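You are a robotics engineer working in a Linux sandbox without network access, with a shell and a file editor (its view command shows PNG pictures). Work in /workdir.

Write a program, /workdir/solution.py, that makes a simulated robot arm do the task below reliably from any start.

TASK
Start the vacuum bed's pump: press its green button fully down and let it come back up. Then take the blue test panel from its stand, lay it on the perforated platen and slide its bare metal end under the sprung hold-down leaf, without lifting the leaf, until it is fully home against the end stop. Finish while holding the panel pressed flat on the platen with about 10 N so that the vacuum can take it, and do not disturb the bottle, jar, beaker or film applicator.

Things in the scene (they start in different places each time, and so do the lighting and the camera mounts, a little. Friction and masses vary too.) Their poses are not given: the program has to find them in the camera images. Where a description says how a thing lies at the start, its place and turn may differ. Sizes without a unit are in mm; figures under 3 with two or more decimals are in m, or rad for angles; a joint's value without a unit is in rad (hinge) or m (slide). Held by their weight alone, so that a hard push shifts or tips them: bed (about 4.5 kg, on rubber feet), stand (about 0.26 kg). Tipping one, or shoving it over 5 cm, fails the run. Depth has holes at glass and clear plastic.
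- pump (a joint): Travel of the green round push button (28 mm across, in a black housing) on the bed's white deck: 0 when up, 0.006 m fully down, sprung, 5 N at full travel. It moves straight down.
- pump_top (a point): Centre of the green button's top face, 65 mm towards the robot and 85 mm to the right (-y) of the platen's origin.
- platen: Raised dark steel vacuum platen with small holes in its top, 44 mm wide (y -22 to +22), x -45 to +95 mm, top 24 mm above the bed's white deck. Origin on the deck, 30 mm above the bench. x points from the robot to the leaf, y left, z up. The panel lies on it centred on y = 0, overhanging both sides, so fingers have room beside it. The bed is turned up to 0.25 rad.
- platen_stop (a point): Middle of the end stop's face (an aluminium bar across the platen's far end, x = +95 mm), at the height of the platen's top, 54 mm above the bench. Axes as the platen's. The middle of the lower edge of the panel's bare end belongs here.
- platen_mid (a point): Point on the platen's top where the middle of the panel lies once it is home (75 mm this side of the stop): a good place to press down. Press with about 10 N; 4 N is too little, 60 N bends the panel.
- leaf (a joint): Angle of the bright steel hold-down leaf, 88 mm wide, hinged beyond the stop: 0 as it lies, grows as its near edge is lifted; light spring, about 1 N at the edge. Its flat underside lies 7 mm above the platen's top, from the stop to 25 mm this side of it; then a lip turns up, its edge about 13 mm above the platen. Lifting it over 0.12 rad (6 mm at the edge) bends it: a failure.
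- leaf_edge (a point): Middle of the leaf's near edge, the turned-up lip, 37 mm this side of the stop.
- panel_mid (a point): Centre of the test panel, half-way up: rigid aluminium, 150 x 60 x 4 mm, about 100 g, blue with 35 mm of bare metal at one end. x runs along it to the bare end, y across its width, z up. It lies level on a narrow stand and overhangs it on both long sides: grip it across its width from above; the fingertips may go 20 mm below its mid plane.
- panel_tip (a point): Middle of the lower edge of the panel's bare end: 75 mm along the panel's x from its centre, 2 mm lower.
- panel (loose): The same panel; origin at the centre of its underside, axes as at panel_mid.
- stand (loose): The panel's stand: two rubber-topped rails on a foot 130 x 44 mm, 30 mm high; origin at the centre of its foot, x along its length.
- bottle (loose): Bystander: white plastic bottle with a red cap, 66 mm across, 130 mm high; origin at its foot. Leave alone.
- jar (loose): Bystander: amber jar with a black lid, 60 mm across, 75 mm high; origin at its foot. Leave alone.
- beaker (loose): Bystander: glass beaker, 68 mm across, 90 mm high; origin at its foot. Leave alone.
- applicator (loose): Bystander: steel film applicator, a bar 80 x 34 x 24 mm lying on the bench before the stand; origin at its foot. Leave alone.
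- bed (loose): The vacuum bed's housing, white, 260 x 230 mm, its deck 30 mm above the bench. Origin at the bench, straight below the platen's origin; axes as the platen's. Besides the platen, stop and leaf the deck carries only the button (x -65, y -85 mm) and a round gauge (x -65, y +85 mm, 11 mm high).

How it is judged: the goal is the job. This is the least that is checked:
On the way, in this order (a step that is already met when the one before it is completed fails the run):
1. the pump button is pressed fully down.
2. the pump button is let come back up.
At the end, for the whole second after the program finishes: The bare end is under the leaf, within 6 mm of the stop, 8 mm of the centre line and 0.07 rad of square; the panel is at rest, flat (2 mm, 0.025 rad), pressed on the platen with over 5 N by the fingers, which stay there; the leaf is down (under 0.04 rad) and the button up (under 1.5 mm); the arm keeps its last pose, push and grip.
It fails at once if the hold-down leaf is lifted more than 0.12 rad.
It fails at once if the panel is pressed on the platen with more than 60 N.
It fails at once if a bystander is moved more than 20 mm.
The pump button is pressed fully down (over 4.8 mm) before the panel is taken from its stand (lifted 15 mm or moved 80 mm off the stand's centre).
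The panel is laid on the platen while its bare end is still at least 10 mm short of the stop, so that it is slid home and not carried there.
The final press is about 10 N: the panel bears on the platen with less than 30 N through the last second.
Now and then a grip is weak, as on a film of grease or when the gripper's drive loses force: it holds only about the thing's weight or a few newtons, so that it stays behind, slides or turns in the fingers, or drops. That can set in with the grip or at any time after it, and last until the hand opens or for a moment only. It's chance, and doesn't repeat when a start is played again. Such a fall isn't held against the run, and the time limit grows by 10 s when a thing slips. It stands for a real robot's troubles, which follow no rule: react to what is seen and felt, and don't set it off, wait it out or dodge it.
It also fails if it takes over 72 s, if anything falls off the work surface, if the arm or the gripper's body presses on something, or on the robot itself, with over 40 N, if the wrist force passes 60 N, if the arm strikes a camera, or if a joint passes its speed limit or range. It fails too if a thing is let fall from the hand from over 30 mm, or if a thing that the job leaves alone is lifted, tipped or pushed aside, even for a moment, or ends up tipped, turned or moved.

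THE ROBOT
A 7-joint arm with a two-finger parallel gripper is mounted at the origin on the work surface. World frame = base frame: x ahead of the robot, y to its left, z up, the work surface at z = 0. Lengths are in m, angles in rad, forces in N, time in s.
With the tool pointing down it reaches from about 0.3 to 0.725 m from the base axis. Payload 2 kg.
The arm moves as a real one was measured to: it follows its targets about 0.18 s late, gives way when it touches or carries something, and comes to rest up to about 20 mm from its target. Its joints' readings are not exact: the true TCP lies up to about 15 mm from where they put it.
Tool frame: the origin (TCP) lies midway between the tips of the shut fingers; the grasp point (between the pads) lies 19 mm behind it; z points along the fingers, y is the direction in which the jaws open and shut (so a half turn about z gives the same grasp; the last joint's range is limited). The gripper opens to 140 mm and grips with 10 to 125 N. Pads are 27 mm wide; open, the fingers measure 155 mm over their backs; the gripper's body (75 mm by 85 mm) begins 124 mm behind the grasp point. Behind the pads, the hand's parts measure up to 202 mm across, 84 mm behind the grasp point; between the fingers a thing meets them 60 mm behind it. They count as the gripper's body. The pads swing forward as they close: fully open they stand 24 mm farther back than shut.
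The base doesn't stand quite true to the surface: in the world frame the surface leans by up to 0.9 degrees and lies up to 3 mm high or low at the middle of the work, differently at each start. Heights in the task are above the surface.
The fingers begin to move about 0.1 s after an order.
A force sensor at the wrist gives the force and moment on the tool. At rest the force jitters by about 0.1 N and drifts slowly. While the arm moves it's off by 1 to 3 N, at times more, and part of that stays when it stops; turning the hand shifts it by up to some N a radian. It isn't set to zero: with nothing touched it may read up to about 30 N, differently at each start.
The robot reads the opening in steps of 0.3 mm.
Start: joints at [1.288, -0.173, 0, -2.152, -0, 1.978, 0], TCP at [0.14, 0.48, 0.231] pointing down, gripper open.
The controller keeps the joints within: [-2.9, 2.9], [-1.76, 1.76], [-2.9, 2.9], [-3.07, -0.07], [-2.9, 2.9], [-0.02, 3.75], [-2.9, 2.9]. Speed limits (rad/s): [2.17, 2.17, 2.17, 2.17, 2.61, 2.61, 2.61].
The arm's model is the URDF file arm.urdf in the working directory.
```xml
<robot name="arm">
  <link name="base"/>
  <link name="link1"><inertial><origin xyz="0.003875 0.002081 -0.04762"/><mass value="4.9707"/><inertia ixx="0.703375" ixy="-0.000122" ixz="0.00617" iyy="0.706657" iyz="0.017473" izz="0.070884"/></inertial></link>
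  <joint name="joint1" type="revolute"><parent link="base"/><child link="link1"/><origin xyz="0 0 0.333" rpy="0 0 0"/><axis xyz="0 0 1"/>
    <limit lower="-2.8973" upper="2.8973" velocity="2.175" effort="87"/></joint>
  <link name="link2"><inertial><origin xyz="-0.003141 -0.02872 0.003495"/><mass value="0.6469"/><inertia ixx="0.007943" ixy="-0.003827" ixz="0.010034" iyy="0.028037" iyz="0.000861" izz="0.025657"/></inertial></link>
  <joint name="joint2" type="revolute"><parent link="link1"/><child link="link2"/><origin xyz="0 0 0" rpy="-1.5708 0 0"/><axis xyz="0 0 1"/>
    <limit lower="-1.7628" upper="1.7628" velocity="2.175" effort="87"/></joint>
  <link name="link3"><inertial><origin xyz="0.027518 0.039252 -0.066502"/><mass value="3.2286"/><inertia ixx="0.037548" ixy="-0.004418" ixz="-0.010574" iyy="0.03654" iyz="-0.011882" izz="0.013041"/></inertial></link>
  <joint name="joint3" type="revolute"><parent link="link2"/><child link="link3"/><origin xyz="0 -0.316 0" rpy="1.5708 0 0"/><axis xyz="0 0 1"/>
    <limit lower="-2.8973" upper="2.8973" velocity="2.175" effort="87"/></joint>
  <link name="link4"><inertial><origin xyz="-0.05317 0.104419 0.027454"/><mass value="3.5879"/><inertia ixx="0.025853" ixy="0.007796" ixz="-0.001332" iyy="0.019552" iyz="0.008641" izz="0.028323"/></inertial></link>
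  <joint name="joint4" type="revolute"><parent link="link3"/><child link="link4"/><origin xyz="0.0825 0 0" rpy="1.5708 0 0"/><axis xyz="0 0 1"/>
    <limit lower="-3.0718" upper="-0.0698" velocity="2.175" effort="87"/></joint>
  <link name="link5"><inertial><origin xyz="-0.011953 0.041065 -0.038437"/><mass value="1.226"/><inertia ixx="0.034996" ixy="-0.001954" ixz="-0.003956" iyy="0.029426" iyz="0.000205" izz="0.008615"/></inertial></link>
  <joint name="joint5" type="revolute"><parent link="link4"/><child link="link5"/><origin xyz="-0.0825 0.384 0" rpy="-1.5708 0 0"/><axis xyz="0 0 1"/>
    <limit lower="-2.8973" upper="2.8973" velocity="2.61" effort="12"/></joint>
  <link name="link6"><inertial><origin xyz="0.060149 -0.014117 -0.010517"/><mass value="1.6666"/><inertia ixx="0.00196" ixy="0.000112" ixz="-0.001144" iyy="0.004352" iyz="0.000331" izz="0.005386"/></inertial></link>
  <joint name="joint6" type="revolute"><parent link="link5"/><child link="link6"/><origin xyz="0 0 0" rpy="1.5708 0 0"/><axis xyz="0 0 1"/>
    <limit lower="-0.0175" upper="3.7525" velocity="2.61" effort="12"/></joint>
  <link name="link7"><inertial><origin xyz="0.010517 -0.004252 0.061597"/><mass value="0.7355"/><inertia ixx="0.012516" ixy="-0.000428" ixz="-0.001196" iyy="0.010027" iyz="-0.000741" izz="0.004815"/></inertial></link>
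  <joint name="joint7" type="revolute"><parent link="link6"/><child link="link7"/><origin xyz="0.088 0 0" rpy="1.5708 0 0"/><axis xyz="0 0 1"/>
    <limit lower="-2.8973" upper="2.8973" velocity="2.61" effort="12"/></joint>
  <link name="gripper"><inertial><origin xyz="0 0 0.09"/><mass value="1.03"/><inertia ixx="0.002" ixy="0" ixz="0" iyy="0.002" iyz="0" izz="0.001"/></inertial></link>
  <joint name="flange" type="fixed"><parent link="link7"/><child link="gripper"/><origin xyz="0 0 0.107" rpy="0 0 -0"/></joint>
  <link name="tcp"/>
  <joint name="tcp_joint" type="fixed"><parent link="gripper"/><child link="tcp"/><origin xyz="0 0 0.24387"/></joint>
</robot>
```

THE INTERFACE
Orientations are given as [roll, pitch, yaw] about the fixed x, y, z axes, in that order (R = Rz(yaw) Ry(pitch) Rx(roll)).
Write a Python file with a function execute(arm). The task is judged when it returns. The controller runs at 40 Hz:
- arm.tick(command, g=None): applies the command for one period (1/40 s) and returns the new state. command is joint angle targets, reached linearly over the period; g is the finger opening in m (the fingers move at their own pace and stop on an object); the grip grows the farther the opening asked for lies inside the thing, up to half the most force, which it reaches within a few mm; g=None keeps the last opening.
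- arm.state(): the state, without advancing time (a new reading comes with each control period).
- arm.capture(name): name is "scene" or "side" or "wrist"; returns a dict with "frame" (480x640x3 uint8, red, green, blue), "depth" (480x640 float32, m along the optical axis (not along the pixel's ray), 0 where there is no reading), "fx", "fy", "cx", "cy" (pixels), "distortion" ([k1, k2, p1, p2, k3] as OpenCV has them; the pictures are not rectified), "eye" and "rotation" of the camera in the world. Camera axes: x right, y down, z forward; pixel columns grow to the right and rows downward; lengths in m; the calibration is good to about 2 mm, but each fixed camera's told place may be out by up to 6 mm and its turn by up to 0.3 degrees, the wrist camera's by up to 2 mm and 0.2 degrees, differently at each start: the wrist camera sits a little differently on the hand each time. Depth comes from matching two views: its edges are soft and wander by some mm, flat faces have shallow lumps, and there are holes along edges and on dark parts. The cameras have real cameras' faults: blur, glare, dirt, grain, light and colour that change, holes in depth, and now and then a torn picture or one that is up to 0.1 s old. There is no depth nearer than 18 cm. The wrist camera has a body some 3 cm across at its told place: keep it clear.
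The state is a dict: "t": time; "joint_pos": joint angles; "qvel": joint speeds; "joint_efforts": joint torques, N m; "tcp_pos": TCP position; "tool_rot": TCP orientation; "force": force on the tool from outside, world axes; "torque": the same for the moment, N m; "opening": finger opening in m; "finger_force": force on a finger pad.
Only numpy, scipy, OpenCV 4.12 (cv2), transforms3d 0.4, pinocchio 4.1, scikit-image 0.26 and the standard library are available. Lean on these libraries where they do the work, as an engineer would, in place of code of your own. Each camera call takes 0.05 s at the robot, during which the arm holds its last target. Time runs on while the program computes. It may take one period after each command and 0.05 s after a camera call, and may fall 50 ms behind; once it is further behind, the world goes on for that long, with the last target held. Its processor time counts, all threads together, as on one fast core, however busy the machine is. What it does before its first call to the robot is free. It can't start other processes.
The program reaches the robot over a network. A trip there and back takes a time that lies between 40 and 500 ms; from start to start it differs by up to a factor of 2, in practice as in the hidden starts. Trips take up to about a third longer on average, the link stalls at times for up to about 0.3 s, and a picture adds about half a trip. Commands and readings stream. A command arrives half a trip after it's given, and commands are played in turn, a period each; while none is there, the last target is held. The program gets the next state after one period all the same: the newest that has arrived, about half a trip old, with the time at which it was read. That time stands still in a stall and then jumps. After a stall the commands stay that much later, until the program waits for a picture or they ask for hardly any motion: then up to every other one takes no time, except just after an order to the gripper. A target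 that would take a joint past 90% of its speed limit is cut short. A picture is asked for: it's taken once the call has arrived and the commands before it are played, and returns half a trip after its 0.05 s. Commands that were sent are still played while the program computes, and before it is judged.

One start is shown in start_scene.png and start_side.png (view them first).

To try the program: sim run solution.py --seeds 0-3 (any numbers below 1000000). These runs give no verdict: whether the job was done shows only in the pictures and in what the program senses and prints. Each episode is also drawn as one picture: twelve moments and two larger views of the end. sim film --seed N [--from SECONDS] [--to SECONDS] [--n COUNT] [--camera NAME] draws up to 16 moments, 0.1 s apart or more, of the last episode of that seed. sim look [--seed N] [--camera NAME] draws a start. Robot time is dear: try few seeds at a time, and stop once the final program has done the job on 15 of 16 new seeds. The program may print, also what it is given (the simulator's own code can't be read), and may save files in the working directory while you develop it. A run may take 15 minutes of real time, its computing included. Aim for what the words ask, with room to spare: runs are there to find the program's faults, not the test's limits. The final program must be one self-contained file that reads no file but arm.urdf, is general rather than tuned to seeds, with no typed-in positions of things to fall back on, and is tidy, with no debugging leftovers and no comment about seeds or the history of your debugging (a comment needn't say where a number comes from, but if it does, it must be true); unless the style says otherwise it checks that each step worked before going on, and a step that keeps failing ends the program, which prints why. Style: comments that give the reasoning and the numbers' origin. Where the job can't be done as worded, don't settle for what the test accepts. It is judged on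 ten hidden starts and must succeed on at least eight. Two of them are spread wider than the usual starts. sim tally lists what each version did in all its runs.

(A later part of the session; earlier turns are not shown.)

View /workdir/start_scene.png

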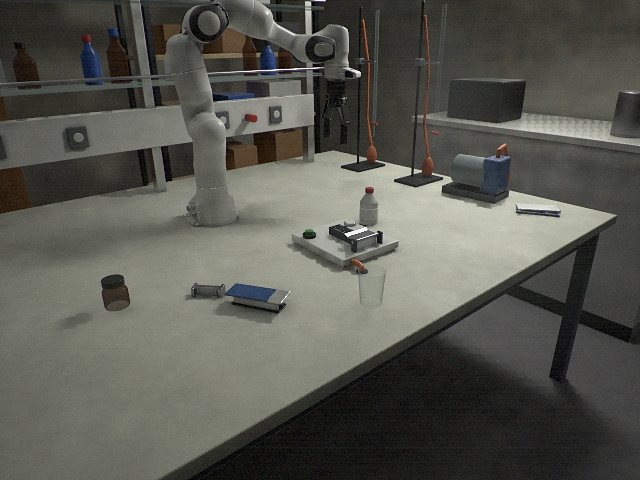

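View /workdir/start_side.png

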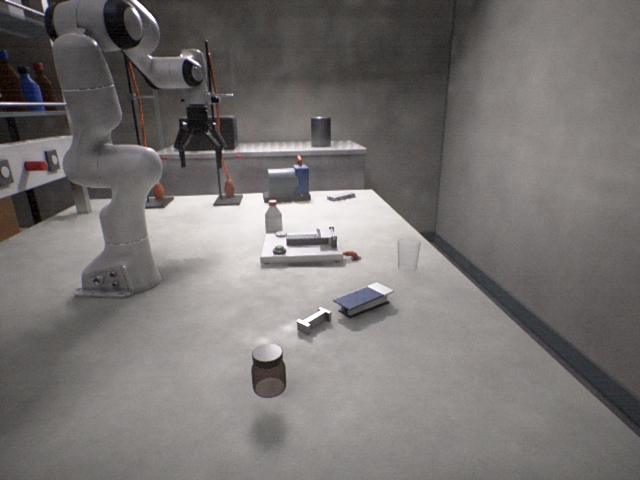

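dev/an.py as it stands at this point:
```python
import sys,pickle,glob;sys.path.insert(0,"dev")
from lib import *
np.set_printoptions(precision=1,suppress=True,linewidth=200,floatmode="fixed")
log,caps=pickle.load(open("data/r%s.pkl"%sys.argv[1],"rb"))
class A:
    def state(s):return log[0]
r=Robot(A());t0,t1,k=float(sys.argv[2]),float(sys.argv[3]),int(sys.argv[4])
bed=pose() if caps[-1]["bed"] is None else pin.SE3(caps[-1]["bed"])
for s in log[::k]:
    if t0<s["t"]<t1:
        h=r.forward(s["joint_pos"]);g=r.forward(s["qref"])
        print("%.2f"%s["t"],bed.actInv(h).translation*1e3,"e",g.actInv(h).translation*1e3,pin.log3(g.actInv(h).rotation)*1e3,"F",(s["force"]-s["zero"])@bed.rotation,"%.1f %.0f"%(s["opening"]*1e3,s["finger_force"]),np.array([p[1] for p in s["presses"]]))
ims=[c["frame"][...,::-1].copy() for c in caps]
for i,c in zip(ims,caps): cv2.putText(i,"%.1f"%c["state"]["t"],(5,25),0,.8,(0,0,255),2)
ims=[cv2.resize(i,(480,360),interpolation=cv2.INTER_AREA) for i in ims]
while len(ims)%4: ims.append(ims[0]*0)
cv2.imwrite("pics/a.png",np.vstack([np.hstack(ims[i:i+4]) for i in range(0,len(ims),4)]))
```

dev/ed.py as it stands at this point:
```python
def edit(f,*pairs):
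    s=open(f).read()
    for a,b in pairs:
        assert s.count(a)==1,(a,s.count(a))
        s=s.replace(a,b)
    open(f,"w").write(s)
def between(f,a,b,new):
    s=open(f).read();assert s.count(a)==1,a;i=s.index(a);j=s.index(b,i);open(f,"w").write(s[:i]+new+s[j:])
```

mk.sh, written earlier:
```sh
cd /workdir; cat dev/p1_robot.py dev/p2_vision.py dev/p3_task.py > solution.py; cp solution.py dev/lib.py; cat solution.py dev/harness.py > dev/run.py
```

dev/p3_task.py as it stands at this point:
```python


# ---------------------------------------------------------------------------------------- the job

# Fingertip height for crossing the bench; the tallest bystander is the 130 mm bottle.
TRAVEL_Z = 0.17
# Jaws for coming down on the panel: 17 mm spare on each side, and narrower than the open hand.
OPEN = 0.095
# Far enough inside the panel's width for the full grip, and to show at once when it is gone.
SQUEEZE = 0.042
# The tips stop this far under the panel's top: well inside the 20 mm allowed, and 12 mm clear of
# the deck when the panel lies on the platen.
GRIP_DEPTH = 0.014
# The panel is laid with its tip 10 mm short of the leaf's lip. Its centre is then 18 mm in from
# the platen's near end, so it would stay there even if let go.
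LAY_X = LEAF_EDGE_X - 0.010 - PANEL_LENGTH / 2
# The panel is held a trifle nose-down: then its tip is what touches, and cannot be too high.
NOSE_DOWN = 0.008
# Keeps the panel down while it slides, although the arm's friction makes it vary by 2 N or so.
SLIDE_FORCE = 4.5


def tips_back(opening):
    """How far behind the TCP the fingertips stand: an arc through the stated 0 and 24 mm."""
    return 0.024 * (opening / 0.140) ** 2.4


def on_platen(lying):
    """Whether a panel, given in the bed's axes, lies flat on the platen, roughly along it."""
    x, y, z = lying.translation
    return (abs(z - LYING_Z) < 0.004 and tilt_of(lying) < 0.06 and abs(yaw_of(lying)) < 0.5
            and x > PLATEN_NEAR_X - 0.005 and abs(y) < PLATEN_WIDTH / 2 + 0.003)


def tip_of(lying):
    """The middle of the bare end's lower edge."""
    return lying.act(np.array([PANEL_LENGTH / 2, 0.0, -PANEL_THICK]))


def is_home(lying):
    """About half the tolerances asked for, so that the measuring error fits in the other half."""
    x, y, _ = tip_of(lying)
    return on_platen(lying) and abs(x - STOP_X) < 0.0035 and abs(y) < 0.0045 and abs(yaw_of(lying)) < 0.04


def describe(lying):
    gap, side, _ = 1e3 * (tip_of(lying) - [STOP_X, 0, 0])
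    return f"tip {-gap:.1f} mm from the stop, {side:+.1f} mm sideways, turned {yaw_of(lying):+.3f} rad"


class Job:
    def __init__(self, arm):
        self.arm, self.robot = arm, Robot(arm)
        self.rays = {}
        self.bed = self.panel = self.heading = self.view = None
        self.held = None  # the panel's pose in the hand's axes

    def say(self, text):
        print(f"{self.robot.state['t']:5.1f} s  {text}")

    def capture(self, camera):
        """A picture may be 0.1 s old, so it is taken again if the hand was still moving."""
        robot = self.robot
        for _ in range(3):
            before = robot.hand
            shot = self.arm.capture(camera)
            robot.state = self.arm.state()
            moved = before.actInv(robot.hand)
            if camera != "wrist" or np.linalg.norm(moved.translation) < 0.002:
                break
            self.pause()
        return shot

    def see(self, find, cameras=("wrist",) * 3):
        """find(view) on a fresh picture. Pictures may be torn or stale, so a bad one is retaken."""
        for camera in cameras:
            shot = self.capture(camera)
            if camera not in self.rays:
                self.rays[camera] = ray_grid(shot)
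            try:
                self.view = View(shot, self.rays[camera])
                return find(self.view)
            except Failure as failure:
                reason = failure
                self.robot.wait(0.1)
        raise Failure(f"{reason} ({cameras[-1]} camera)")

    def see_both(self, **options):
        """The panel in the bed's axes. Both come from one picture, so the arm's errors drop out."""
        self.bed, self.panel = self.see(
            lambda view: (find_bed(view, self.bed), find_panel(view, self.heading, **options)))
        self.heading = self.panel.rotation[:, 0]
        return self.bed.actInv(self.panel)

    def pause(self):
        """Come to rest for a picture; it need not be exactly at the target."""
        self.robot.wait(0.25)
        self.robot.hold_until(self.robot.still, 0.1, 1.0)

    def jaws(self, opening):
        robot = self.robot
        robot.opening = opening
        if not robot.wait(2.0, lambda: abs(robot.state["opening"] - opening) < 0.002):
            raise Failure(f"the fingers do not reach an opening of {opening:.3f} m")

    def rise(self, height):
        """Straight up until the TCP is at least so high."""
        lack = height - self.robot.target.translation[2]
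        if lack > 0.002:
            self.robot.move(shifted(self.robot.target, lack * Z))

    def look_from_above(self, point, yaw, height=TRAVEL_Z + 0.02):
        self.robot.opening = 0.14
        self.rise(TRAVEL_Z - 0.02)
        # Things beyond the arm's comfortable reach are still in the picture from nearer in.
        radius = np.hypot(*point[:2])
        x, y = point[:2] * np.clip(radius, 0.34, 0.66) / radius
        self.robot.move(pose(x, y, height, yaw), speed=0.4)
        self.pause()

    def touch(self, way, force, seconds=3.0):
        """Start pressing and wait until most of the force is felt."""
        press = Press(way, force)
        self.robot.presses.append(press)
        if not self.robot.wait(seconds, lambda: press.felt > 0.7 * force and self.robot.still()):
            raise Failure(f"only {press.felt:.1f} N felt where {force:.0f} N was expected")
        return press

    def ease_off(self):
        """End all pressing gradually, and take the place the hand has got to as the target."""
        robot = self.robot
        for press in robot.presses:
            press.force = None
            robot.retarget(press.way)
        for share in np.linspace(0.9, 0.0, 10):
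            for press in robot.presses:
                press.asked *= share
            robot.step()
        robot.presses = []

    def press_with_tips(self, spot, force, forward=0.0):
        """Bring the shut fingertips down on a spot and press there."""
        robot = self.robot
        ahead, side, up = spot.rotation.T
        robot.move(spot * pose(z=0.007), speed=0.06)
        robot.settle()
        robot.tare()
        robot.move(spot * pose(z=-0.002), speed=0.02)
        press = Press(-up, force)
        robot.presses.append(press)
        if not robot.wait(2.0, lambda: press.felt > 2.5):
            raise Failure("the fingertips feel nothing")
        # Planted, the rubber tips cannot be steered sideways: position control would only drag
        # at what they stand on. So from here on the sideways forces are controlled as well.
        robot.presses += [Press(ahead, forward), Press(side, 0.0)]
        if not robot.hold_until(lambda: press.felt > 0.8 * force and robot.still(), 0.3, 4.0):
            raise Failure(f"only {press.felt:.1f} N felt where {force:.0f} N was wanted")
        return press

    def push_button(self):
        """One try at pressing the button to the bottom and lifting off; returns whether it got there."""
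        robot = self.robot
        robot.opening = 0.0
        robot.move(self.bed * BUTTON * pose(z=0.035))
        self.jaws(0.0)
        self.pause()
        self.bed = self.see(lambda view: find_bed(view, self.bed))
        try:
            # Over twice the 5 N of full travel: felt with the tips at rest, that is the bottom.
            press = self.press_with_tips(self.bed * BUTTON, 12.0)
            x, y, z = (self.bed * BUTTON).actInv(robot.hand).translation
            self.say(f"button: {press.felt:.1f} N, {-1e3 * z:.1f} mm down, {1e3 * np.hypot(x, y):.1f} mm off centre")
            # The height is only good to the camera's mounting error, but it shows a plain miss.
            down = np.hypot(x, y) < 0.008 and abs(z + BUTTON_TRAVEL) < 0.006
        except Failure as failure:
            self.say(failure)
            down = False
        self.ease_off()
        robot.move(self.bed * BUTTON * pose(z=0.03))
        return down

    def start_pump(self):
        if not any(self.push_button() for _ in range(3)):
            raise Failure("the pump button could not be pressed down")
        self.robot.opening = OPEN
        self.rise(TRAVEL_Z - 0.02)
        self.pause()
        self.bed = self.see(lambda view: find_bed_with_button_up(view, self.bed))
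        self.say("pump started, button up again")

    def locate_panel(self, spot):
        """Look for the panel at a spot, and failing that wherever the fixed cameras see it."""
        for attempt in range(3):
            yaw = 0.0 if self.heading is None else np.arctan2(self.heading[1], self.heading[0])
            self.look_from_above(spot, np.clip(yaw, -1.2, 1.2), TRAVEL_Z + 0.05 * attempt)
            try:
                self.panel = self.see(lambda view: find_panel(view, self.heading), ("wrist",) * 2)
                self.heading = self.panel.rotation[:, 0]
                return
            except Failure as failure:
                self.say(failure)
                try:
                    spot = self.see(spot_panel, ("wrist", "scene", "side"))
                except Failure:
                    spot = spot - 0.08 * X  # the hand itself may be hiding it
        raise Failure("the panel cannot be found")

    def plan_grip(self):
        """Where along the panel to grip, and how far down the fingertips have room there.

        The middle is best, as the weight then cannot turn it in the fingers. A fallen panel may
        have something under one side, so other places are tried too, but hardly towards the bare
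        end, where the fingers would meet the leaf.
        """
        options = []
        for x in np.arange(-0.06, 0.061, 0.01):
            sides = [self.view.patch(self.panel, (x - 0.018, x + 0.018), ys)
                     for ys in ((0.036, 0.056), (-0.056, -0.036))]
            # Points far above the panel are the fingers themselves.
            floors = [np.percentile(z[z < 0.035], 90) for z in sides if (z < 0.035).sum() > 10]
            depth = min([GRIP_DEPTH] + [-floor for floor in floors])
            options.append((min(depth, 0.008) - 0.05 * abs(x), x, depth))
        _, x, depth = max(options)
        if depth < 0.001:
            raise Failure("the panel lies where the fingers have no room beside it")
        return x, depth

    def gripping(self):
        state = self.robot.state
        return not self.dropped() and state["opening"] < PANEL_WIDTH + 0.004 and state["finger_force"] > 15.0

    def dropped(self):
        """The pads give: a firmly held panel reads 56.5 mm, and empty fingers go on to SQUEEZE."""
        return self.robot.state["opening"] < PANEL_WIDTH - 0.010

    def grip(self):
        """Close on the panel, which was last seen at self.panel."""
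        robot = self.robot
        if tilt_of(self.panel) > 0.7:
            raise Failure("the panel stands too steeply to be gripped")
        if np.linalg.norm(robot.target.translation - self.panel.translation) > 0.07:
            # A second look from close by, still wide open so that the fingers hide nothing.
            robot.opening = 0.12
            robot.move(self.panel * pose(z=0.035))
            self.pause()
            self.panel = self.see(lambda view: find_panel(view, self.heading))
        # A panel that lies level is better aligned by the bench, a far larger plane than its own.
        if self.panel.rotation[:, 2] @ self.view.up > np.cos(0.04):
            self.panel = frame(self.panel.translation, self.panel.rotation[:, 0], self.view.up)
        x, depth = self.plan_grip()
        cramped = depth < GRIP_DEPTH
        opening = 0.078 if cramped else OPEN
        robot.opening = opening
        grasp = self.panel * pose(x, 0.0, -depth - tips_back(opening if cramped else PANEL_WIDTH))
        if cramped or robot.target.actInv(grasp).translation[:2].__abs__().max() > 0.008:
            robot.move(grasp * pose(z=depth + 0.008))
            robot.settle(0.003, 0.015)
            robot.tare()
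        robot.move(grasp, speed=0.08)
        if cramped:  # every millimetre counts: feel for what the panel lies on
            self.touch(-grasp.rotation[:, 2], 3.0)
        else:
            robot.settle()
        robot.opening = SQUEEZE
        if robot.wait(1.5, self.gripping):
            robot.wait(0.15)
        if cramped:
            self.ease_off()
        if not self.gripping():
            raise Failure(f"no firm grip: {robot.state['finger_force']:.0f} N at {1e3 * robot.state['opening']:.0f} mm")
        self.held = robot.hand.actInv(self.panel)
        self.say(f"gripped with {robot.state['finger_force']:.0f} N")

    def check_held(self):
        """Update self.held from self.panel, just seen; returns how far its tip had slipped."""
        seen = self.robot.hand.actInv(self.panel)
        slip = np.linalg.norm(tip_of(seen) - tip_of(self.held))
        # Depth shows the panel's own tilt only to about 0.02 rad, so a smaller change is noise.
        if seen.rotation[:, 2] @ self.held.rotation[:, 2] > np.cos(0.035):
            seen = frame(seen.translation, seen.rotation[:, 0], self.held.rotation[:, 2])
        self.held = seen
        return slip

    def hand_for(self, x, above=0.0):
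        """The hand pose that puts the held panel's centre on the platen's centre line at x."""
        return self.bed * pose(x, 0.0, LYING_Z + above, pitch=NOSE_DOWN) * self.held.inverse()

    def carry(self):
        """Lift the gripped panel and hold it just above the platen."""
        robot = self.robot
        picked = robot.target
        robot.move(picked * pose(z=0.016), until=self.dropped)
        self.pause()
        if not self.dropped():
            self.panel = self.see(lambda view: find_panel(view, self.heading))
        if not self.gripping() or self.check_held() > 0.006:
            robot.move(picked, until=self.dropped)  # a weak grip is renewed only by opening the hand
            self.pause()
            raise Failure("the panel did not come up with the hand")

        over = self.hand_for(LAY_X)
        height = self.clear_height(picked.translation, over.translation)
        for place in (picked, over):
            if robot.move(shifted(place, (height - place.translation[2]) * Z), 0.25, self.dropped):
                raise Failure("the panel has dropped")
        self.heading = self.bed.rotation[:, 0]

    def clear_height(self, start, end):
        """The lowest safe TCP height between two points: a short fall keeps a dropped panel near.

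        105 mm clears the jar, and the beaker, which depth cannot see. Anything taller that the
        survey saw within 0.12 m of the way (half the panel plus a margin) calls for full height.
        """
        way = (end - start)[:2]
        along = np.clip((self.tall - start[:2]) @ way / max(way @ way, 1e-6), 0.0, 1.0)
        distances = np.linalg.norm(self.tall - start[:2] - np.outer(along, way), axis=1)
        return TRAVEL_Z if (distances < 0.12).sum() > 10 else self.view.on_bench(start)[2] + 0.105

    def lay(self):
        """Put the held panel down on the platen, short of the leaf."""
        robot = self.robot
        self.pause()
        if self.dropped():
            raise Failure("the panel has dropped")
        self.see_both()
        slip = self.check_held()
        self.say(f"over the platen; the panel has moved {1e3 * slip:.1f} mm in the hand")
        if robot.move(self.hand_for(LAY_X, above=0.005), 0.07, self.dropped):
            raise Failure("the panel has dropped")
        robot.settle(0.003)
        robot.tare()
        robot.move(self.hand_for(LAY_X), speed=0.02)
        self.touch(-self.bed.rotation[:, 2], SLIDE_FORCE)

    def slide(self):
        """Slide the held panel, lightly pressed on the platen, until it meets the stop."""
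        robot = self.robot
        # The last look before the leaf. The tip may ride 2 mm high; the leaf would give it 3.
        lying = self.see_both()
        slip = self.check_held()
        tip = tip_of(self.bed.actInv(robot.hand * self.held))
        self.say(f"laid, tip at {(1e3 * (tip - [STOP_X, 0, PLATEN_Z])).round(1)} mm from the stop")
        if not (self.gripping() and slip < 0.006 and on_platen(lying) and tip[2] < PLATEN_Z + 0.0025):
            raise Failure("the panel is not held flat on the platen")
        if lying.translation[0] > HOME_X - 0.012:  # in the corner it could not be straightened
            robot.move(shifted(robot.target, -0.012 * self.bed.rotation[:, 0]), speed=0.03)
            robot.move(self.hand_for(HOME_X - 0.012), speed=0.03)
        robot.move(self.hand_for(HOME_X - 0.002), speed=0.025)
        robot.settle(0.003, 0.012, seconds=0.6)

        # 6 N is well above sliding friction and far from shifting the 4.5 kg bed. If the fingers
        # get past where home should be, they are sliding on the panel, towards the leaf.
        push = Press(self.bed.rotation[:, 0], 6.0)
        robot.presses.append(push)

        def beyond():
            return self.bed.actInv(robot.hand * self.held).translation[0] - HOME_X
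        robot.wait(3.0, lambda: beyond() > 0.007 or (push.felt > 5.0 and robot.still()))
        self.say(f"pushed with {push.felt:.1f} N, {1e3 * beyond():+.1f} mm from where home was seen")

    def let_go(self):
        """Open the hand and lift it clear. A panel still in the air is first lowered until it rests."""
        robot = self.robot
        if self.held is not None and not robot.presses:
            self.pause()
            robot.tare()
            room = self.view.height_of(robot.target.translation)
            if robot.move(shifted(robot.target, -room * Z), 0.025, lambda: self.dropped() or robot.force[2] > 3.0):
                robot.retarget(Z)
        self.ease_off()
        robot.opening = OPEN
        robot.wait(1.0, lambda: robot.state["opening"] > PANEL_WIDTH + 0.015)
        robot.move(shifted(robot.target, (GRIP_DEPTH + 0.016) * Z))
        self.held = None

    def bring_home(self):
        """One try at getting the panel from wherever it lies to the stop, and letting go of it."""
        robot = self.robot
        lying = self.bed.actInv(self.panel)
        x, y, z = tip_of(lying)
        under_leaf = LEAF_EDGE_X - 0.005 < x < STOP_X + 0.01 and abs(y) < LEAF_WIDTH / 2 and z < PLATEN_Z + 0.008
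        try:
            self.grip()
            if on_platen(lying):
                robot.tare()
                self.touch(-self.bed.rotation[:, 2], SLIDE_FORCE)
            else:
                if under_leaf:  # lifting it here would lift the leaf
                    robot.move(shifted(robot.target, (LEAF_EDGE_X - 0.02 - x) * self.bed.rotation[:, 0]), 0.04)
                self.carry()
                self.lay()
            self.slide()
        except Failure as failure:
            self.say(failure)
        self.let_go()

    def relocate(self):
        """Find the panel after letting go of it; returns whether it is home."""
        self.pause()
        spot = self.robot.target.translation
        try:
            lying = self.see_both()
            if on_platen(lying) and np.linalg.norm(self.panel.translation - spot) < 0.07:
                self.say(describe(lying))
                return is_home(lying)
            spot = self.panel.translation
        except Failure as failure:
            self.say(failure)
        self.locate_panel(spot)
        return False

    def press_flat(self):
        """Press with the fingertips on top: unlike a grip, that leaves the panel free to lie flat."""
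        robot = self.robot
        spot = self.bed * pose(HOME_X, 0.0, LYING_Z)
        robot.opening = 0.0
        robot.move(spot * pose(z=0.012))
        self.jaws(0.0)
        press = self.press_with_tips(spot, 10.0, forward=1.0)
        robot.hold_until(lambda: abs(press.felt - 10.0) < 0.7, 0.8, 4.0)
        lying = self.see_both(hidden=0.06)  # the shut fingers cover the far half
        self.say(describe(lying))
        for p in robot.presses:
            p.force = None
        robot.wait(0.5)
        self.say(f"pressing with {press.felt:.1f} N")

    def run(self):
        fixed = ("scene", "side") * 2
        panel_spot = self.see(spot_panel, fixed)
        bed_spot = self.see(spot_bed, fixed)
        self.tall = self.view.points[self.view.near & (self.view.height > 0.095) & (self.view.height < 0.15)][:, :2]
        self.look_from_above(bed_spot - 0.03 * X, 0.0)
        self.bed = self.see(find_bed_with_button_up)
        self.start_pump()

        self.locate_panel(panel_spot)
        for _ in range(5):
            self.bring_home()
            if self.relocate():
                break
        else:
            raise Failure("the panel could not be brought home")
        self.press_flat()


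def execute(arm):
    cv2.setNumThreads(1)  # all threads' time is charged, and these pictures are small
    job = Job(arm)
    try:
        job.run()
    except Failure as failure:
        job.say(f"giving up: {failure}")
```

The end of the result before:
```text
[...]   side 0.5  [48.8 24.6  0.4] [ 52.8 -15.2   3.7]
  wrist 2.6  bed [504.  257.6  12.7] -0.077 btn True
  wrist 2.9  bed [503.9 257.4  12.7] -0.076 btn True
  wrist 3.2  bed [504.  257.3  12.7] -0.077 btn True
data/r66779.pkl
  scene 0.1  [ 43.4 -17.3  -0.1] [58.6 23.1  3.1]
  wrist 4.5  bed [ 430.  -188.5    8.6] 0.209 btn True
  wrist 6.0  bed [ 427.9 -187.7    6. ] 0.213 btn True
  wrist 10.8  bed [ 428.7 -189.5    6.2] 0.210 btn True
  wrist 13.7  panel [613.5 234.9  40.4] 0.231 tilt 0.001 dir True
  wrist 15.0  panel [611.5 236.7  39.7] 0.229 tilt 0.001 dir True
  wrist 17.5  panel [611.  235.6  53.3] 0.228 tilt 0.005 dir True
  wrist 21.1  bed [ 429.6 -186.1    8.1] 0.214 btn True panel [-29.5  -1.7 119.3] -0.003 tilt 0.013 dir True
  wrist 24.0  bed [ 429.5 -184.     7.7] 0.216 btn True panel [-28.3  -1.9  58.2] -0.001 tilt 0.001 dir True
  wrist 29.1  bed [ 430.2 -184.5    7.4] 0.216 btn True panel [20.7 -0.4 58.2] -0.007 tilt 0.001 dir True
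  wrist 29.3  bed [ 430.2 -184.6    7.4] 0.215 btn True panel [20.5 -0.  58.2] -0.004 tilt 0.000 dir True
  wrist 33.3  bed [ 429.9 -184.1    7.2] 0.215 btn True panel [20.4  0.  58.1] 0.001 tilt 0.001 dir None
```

```bash
cd /workdir; export OPENBLAS_NUM_THREADS=1; cat > dev/t5.py <<'E'
import sys,pickle,glob;sys.path.insert(0,"dev")
from lib import *
np.set_printoptions(precision=1,suppress=True,linewidth=200)
for f in sorted(glob.glob("data/r*.pkl")) if len(sys.argv)<2 else ["data/r%s.pkl"%t for t in sys.argv[1:]]:
    log,caps=pickle.load(open(f,"rb"));print(f)
    class A:
        def state(s):return log[0]
    r=Robot(A())
    for c in caps:
        if c["name"]!="wrist" or c["state"]["finger_force"]<.5 or c["state"]["opening"]<.03: continue
        v=View(c,ray_grid(c))
        try:p=find_panel(v,c["heading"])
        except Failure as e: print(e);continue
        h=r.forward(c["state"]["joint_pos"]).actInv(p)
        print("  %.1f"%c["state"]["t"],h.translation*1e3,pin.log3(h.rotation)*1e3,"%.1f %.0f"%(c["state"]["opening"]*1e3,c["state"]["finger_force"]))
E
python3 dev/t5.py;python3 dev/an.py 19516 15.8 26 5
```

```text
data/r171318.pkl
  14.8 [-0.2  0.4 16.4] [-19.3  -0.2   4.6] 56.5 63
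  17.6 [-0.2  0.2 16.3] [-19.3   0.2   7.5] 56.5 63
  20.1 [-0.1  0.2 16.3] [-17.8  -3.4   5.4] 56.5 64
data/r173875.pkl
  24.4 [-0.7 -0.1 16.7] [-25.5  -2.5  -1.1] 56.5 63
  27.4 [-0.6 -0.2 16.4] [-25.6  -2.1   2.7] 56.5 63
  30.4 [-0.9 -0.3 16.7] [-25.1  -6.9   3.8] 56.5 64
data/r19516.pkl
  17.2 [-1.9  0.  15.9] [-16.3  -1.7   6.6] 56.5 63
  20.1 [-1.8  0.3 13.3] [-96.1  -1.2   1. ] 55.7 69
  22.6 [-2.2  0.2 13.5] [-95.4  -8.1  -2.2] 55.7 69
data/r25035.pkl
  16.5 [ 0.1 -0.6 17.7] [-26.6  -3.4  -0.5] 56.8 63
  19.0 [-0.3 -0.6 17.7] [-27.3  -2.4  -0.3] 56.8 63
  21.5 [-0.1 -0.6 17.8] [-26.4  -8.7  -0.6] 56.8 63
data/r4330.pkl
data/r66779.pkl
  17.5 [-0.8 -1.7 17.7] [-1.9 -3.4 -0.5] 56.5 65
  21.1 [-0.6 -1.5 17.6] [-0.2 -1.6 -0.1] 56.5 65
  24.0 [-1.  -1.7 17.8] [-2.3 -8.7  0.6] 56.5 65
15.88 [-28.9 431.1  29.2] e [ 0.6 -0.7  0.9] [-1.3  1.3  0.1] F [-0.0  0.1  0.0] 95.0 0 []
16.01 [-29.0 431.0  29.1] e [ 0.5 -0.7  0.8] [-1.4  1.4  0.1] F [ 0.0  0.0 -0.2] 95.0 0 []
16.13 [-29.0 431.0  29.1] e [ 0.5 -0.7  0.8] [-1.4  1.5  0.1] F [ 0.0  0.1 -0.2] 92.5 0 []
16.26 [-29.1 431.0  29.0] e [ 0.4 -0.8  0.7] [-1.5  1.7  0.1] F [-0.8  1.0  0.3] 62.1 2 []
16.38 [-28.3 431.4  29.8] e [ 1.2 -0.3  1.5] [-0.2 -1.1  0.4] F [ 0.1  0.2 -0.5] 56.5 63 []
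16.51 [-28.5 431.4  29.6] e [ 1.0 -0.3  0.5] [-0.3 -0.9  0.4] F [-0.7 -0.4  2.6] 56.5 63 []
16.63 [-28.5 431.4  29.6] e [  1.0  -0.3 -10.6] [-0.3 -0.9  0.4] F [-0.8 -0.4  2.5] 56.5 63 []
16.76 [-26.8 432.1  34.4] e [ 2.7  0.6 -9.9] [ 2.5 -6.5  0.6] F [-0.2  0.1 -0.6] 56.5 63 []
16.88 [-29.0 431.2  39.7] e [ 0.6 -0.3 -4.6] [ 0.3 -2.0  0.9] F [ 0.0  0.1 -0.4] 56.5 63 []
17.01 [-29.6 431.1  39.9] e [-0.0 -0.4 -4.4] [-0.5 -0.4  1.1] F [ 0.1  0.3 -0.5] 56.5 63 []
17.27 [-29.9 431.0  40.5] e [-0.2 -0.5 -3.9] [-0.7  0.0  1.2] F [ 0.0  0.1 -0.8] 56.5 63 []
17.40 [-29.9 431.0  40.7] e [ -0.5  -0.6 -11.9] [-0.7  0.0  1.2] F [-0.2  0.1 -0.9] 56.5 63 []
17.52 [-29.3 431.2  45.4] e [ -0.6  -0.7 -32.0] [-0.2 -0.9  1.2] F [-0.2 -0.3 -2.5] 56.5 63 []
17.65 [-28.3 431.2  66.5] e [ -0.1  -0.5 -37.8] [-0.3 -0.9  1.1] F [-1.4 -0.6 -2.7] 56.5 63 []
17.77 [-27.5 431.0  96.3] e [  0.7  -0.1 -19.7] [-1.0  0.1  1.1] F [ 0.0  1.0 -0.9] 56.5 63 []
17.90 [-27.7 430.6 114.9] e [ 0.7  0.2 -1.6] [-1.2  0.4  1.0] F [ 0.1 -0.5  1.0] 56.5 63 []
18.02 [-28.1 430.4 117.0] e [0.1 5.3 0.6] [-0.9 -0.0  0.3] F [-0.1  0.4 -1.1] 56.5 63 []
18.15 [-27.7 427.8 116.6] e [-0.3 18.5  0.1] [-0.6  0.1 -5.7] F [-0.2  0.9 -0.3] 56.5 63 []
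18.27 [-28.5 416.5 115.0] e [-2.0 35.6 -1.6] [-1.6  3.1 -8.8] F [-0.7  2.0 -1.2] 56.5 63 []
18.40 [-28.8 389.4 113.3] e [-3.0 49.4 -2.9] [-2.0  4.7 -9.1] F [-0.3  1.4 -0.5] 56.5 63 []
18.52 [-28.2 350.4 112.8] e [-2.9 61.3 -2.9] [ -1.0   4.0 -10.4] F [ 1.2  0.4 -2.1] 56.5 63 []
18.64 [-27.5 304.2 112.8] e [-2.5 72.1 -2.1] [  0.5   2.9 -12.0] F [-0.8  1.4 -1.5] 56.5 63 []
18.77 [-26.3 244.2 112.9] e [-1.3 70.6 -1.1] [  2.1   0.5 -11.9] F [ 1.4  0.3 -0.8] 56.5 63 []
18.88 [-26.2 193.4 112.5] e [-1.3 75.0 -0.7] [  3.9  -2.4 -12.0] F [-0.6  0.2  0.5] 59.2 14 []
19.01 [-28.9 137.3 112.6] e [-3.8 66.2  0.1] [  4.8  -6.8 -10.4] F [-1.4  0.4 -1.4] 55.7 69 []
19.15 [-27.1  81.8 113.3] e [-2.0 46.8  1.5] [ 4.9 -9.4 -7.1] F [-0.4 -1.0 -1.1] 55.7 69 []
19.27 [-25.2  43.0 112.5] e [-0.1 31.4  1.0] [ 5.1 -7.3 -4.7] F [ 0.4 -1.4 -0.1] 55.7 69 []
19.40 [-24.6  16.1 110.7] e [ 0.6 15.6 -0.7] [ 5.2 -4.3 -3.1] F [-0.5 -1.4 -0.1] 55.7 69 []
19.52 [-24.8   2.0 109.2] e [ 0.4  4.0 -2.1] [ 5.4 -1.9 -2.3] F [ 0.1 -1.5 -1.8] 55.7 69 []
19.65 [-25.1  -1.8 108.7] e [ 0.0  0.2 -2.6] [ 5.4 -0.9 -2.4] F [ 0.0 -0.2 -1.1] 55.7 69 []
19.77 [-25.2  -1.7 108.7] e [ 0.0  0.2 -2.6] [ 5.4 -0.7 -2.2] F [ 0.1 -0.0 -0.8] 55.7 69 []
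19.90 [-25.2  -1.7 108.7] e [-0.0  0.2 -2.6] [ 5.4 -0.5 -2.1] F [ 0.1  0.2 -0.9] 55.7 69 []
20.16 [-25.1  -1.8 109.3] e [ 0.1  0.1 -1.3] [ 2.9 -0.2 -0.7] F [-0.0 -0.1 -0.9] 55.7 69 []
20.28 [-25.1  -1.8 109.4] e [-0.1 -0.1  5.3] [-7.6  0.1 -1.3] F [-0.2 -0.1 -1.1] 55.7 69 []
20.42 [-25.9  -1.4 107.9] e [-1.1  0.1 17.0] [-27.5   3.6  -3.3] F [ 0.1  0.1 -0.1] 55.7 69 []
20.54 [-27.3  -0.1  98.0] e [-2.7  1.4 23.5] [-40.2  10.3  -3.0] F [0.0 1.0 0.5] 55.7 69 []
20.67 [-27.0  -0.4  81.1] e [-2.6  0.9 20.9] [-38.5   9.6  -0.3] F [-0.3 -0.8 -1.1] 55.7 69 []
20.78 [-27.5  -0.6  64.6] e [-3.1 -0.3 12.4] [-26.3   9.2   1.4] F [-0.1 -0.7 -2.4] 55.7 69 []
20.92 [-27.6  -0.5  52.0] e [-3.2 -1.3  1.4] [-8.3  8.8  2.4] F [ 0.0 -0.5 -1.5] 55.7 69 []
21.04 [-27.2  -0.2  48.6] e [-2.8 -1.3 -2.1] [-1.2  8.2  2.0] F [-0.1 -0.4 -1.0] 55.7 69 []
21.16 [-26.6  -0.1  48.8] e [-2.2 -1.3 -1.8] [-0.6  6.9  1.0] F [ 0.2 -0.0 -0.6] 55.7 69 []
21.29 [-25.9  -0.2  49.3] e [-1.5 -1.3 -1.4] [-0.2  5.5  0.1] F [ 0.3 -0.1 -0.8] 55.7 69 []
21.40 [-25.5  -0.1  49.5] e [-1.1 -1.0  0.8] [ 0.0  4.7 -0.4] F [-0.2  0.1 -0.0] 55.7 69 []
21.54 [-25.5   0.3  49.3] e [-1.1 -0.3  3.6] [ 0.6  4.3 -0.7] F [-0.1 -0.2  0.4] 55.7 69 []
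21.67 [-25.5   0.8  47.9] e [-1.1  0.0  2.2] [-0.0  1.8 -0.6] F [-0.7  0.2 -0.4] 55.7 69 [0.6]
21.79 [-25.0   1.0  47.9] e [-0.6  0.2  2.1] [-0.2  0.5 -0.6] F [-0.1 -0.0 -0.1] 55.7 69 [1.4]
21.91 [-25.3   1.3  47.3] e [-0.9  0.5  1.5] [ 0.2  1.0 -0.6] F [-0.3  0.0  0.0] 55.7 69 [2.2]
22.04 [-25.9   1.7  45.9] e [-1.5  0.7  0.1] [ 0.9  2.5 -0.5] F [-0.3 -0.2  0.1] 55.7 69 [3.0]
22.17 [-25.8   1.7  45.2] e [-1.4  0.6 -0.7] [ 1.0  2.5 -0.3] F [-0.6  0.1  1.9] 55.7 69 [3.7]
22.29 [-25.7   1.7  45.1] e [-1.3  0.6 -0.7] [ 1.0  2.1 -0.0] F [-1.0  0.3  2.8] 55.7 69 [4.1]
22.41 [-25.7   1.7  45.1] e [-1.3  0.6 -0.7] [ 1.0  2.1 -0.0] F [-1.0  0.1  3.2] 55.7 69 [4.5]
22.68 [-25.7   1.7  45.1] e [-1.4  0.6 -0.7] [ 1.0  2.1 -0.0] F [-1.3  0.2  3.8] 55.7 69 [4.7]
22.81 [-25.6   1.6  45.1] e [-2.0  0.6 -0.7] [ 1.0  2.0 -0.0] F [-1.1  0.4  3.8] 55.7 69 [4.8]
22.93 [-24.9   1.4  45.1] e [-3.1  0.3 -0.7] [0.8 1.5 0.3] F [-1.5  0.2  3.9] 56.0 69 [4.9]
23.02 [-23.8   1.2  45.0] e [-5.0  0.1 -0.6] [0.6 0.6 0.9] F [-1.2  0.1  3.8] 56.0 69 [5.0]
23.18 [-19.7   0.7  45.0] e [-5.2 -0.6 -0.5] [-0.1 -2.2  2.9] F [-1.6  0.1  4.6] 56.0 69 [5.1]
23.31 [-16.0   0.3  45.0] e [-6.6 -1.0 -0.4] [-0.6 -4.9  4.7] F [-2.3 -0.0  4.6] 56.0 69 [5.0]
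23.43 [-12.0   0.4  44.9] e [-8.4 -1.0 -0.3] [ 0.0 -5.3  5.4] F [-1.1 -0.4  4.5] 56.0 69 [5.0]
23.56 [-6.8  0.7 44.9] e [-9.1 -0.9 -0.3] [ 0.8 -5.3  4.6] F [-2.1 -0.2  4.5] 56.0 69 [5.0]
23.68 [-1.0  1.1 44.8] e [-8.7 -0.6 -0.2] [ 1.6 -5.3  3.3] F [-2.1 -0.5  4.1] 56.0 69 [5.0]
23.81 [ 4.8  1.6 44.8] e [-7.6 -0.2 -0.2] [ 2.3 -5.2  2.0] F [-1.4 -0.5  4.0] 56.0 69 [5.0]
23.93 [10.0  2.0 44.8] e [-6.0  0.2 -0.1] [ 3.1 -5.0  0.8] F [-1.8 -0.2  4.7] 56.0 69 [5.0]
24.06 [14.2  2.4 44.7] e [-4.0  0.5 -0.1] [ 3.8 -4.7 -0.3] F [-1.2 -0.1  5.0] 56.0 69 [5.0]
24.18 [17.2  2.7 44.7] e [-2.1  0.8 -0.1] [ 4.2 -4.4 -1.2] F [-1.4 -0.6  5.2] 56.0 69 [4.9]
24.31 [18.8  2.9 44.7] e [-0.7  0.9 -0.1] [ 4.3 -3.9 -1.7] F [-1.2 -0.2  5.0] 56.0 69 [4.8]
24.43 [19.3  2.9 44.7] e [-0.2  0.9 -0.1] [ 3.9 -3.4 -1.8] F [-1.4 -0.1  4.8] 56.0 69 [4.7]
24.56 [19.3  2.9 44.7] e [-0.3  0.9 -0.1] [ 3.3 -3.0 -1.7] F [-1.2 -0.3  4.4] 56.0 69 [4.7]
24.68 [19.3  2.9 44.7] e [-0.3  0.9 -0.2] [ 2.8 -2.7 -1.7] F [-1.0 -0.1  4.2] 56.0 69 [4.7]
24.81 [19.3  2.9 44.7] e [-0.2  0.9 -0.2] [ 2.2 -2.4 -1.6] F [-1.0 -0.1  4.5] 56.0 69 [4.7 0.5]
24.93 [19.3  2.9 44.7] e [-0.2  0.9 -0.2] [ 1.7 -2.1 -1.2] F [-1.4 -0.1  4.4] 56.0 69 [4.7 1.4]
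25.06 [19.6  2.8 44.7] e [ 0.1  0.9 -0.1] [ 1.2 -2.1 -0.5] F [-1.4  0.1  3.6] 56.0 69 [4.7 2.2]
25.18 [20.6  2.8 44.7] e [ 1.1  0.9 -0.1] [ 0.8 -2.8  0.2] F [-0.9 -0.3  3.6] 56.0 69 [4.8 3.0]
25.31 [22.3  2.8 44.7] e [ 2.7  0.8 -0.1] [ 0.3 -3.8  0.9] F [-1.8 -0.5  4.3] 56.0 69 [5.0 3.9]
25.43 [22.3  2.8 44.7] e [ 2.8  0.8 -0.1] [-0.0 -3.3  0.8] F [-3.3  0.2  4.4] 56.0 69 [5.0 4.5]
25.55 [22.4  2.8 44.7] e [ 2.9  0.8 -0.1] [-0.1 -3.3  0.8] F [-4.2  0.2  4.3] 56.0 69 [5.0 5.0]
25.68 [22.5  2.7 44.7] e [ 2.9  0.8 -0.1] [-0.3 -3.3  0.8] F [-4.5  0.4  4.6] 56.0 69 [5.1 5.3]
25.80 [22.5  2.7 44.8] e [ 3.0  0.8 -0.0] [-0.4 -3.3  0.7] F [-5.2  0.3  4.4] 55.7 69 [5.1 5.5]
25.93 [22.5  2.7 44.8] e [ 0.0  0.8 -0.1] [-0.5 -3.1  0.7] F [-5.6  0.5  4.5] 55.7 69 [0.8 0.8]
```

```bash
cd /workdir; export OPENBLAS_NUM_THREADS=1; python3 - <<'E'
import sys;sys.path.insert(0,"dev")
from ed import *
f="dev/p3_task.py"
between(f,"        # A panel that lies level is better","        x, depth = self.plan_grip()","")
between(f,"        # Depth shows the panel's own tilt","        self.held = seen","")
edit(f,('''            self.pause()
            raise Failure("the panel did not come up''','''            self.pause()
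            self.held = None
            raise Failure("the panel did not come up'''),
("self.check_held() > 0.006","self.check_held() > 0.005"),
("robot.move(picked * pose(z=0.016), until","robot.move(shifted(picked, 0.016 * Z), until"),
('''        if lying.translation[0] > HOME_X - 0.012:''','''        if self.held.translation[0] < -0.015:
            raise Failure("the panel is held too near its bare end for the fingers to clear the leaf")
        if lying.translation[0] > HOME_X - 0.012:'''),
("robot.target.actInv(grasp).translation[:2].__abs__().max() > 0.008","np.hypot(*robot.target.actInv(grasp).translation[:2]) > 0.008"),
('''        cramped = depth < GRIP_DEPTH
''','''        self.say(f"DBG panel {1e3*self.bed.actInv(self.panel).translation.round(4)} rot {pin.log3(self.bed.actInv(self.panel).rotation).round(2)} x {x:.2f} depth {depth:.4f}")
        cramped = depth < GRIP_DEPTH
'''))
E
sh dev/mk.sh
cat > dev/drop.sh <<'E'
# usage: drop.sh y_mm seed
cd /workdir; cp dev/run.py dev/run_d$1_$2.py; cat >> dev/run_d$1_$2.py <<F
def HOOK(r,g,st={}):
    j=r.job
    if "n" not in st and j.held is not None and j.robot.hand.translation[2]>0.09 and abs(j.bed.actInv(j.robot.target).translation[1])<$1/1000: st["n"]=12
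    if st.get("n",0)>0: st["n"]-=1; return 0.064
    return g
F
sim run dev/run_d$1_$2.py --seeds $2 > data/out_$1_$2.txt 2>&1
E
sh dev/drop.sh 240 6 & sh dev/drop.sh 160 8 & sh dev/drop.sh 85 9 & sh dev/drop.sh 20 10 & wait; tail -n 40 data/out_*
```

```text
==> data/out_160_8.txt <==
seed 8: ran (49.45 s, 0.23 s of it while the program computed)
  peaks (forces smoothed over 0.04 s; joint_speed as a share of its limit): {'wrist_N': 13.92, 'joint_speed': 0.49}
  printed:
      6.4 s  button: 11.3 N, 8.8 mm down, 2.5 mm off centre
      8.1 s  pump started, button up again
     11.6 s  DBG panel [  58.4 -435.5   30.2] rot [-0.02  0.01  0.1 ] x 0.00 depth 0.0140
     13.2 s  gripped with 63 N
     16.1 s  the panel has dropped
     21.1 s  DBG panel [ -3.2 -95.5  45. ] rot [-0.01  0.18  0.03] x 0.00 depth 0.0140
     22.7 s  gripped with 66 N
     23.8 s  the panel did not come up with the hand
     28.7 s  DBG panel [ -2.4 -94.1  46.9] rot [0.   0.18 0.03] x 0.00 depth 0.0140
     30.3 s  gripped with 66 N
     32.8 s  over the platen; the panel has moved 0.3 mm in the hand
     35.6 s  laid, tip at [-45.4  -0.9   0. ] mm from the stop
     39.0 s  pushed with 5.0 N, +1.3 mm from where home was seen
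     40.6 s  tip -1.0 mm from the stop, +0.6 mm sideways, turned +0.001 rad
     47.6 s  tip -0.9 mm from the stop, +0.4 mm sideways, turned -0.001 rad
     48.1 s  pressing with 10.1 N
    log 40074 cpu 7.3
seed 8 drawn, picture: /workdir/pics/film_14_8.png
1 run

==> data/out_20_10.txt <==
seed 10: ran (37.08 s, 0.13 s of it while the program computed)
  peaks (forces smoothed over 0.04 s; joint_speed as a share of its limit): {'wrist_N': 13.59, 'joint_speed': 0.54}
  printed:
      7.8 s  button: 13.2 N, 6.4 mm down, 2.2 mm off centre
      9.6 s  pump started, button up again
     13.5 s  DBG panel [  58.6 -433.3   28.9] rot [-0.02  0.01 -0.03] x 0.00 depth 0.0140
     15.1 s  gripped with 64 N
     18.6 s  the panel has dropped
     21.2 s  no blue face of the panel's size is to be seen (wrist camera)
     22.7 s  no blue face of the panel's size is to be seen (wrist camera)
     25.3 s  the way to [0.253 0.167 0.049] leads past a joint's range
     27.8 s  the way to [0.252 0.166 0.048] leads past a joint's range
     30.9 s  the way to [0.252 0.167 0.048] leads past a joint's range
     33.2 s  the way to [0.252 0.167 0.048] leads past a joint's range
     35.7 s  giving up: the panel could not be brought home
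    log 24782 cpu 5.6
seed 10 drawn, picture: /workdir/pics/film_13_10.png
1 run

==> data/out_240_6.txt <==
seed 6: ran (39.28 s, 0.43 s of it while the program computed)
  peaks (forces smoothed over 0.04 s; joint_speed as a share of its limit): {'wrist_N': 14.45, 'joint_speed': 0.47}
  printed:
      6.9 s  button: 11.7 N, 9.3 mm down, 2.9 mm off centre
      8.6 s  pump started, button up again
     11.8 s  DBG panel [  81.3 -406.6   29.4] rot [-0.02  0.01  0.26] x 0.00 depth 0.0140
     13.6 s  gripped with 63 N
     16.6 s  the panel has dropped
     22.2 s  the panel lies where the fingers have no room beside it
     26.3 s  the panel lies where the fingers have no room beside it
     30.4 s  the panel lies where the fingers have no room beside it
     35.0 s  the panel lies where the fingers have no room beside it
     37.9 s  giving up: the panel could not be brought home
    log 4330 cpu 6.5
seed 6 drawn, picture: /workdir/pics/film_11_6.png
1 run

==> data/out_85_9.txt <==
seed 9: ran (41.11 s, 0.35 s of it while the program computed)
  peaks (forces smoothed over 0.04 s; joint_speed as a share of its limit): {'wrist_N': 12.61, 'joint_speed': 0.52}
  printed:
      8.8 s  button: 10.8 N, 7.9 mm down, 0.4 mm off centre
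     10.6 s  pump started, button up again
     14.0 s  DBG panel [173.  236.7  40.2] rot [ 0.01 -0.01 -0.37] x 0.00 depth 0.0140
     15.6 s  gripped with 64 N
     18.5 s  the panel has dropped
     23.0 s  the panel lies where the fingers have no room beside it
     27.3 s  the panel lies where the fingers have no room beside it
     31.6 s  the panel lies where the fingers have no room beside it
     35.9 s  the panel lies where the fingers have no room beside it
     39.7 s  giving up: the panel could not be brought home
    log 49427 cpu 6.7
seed 9 drawn, picture: /workdir/pics/film_12_9.png
1 run
```

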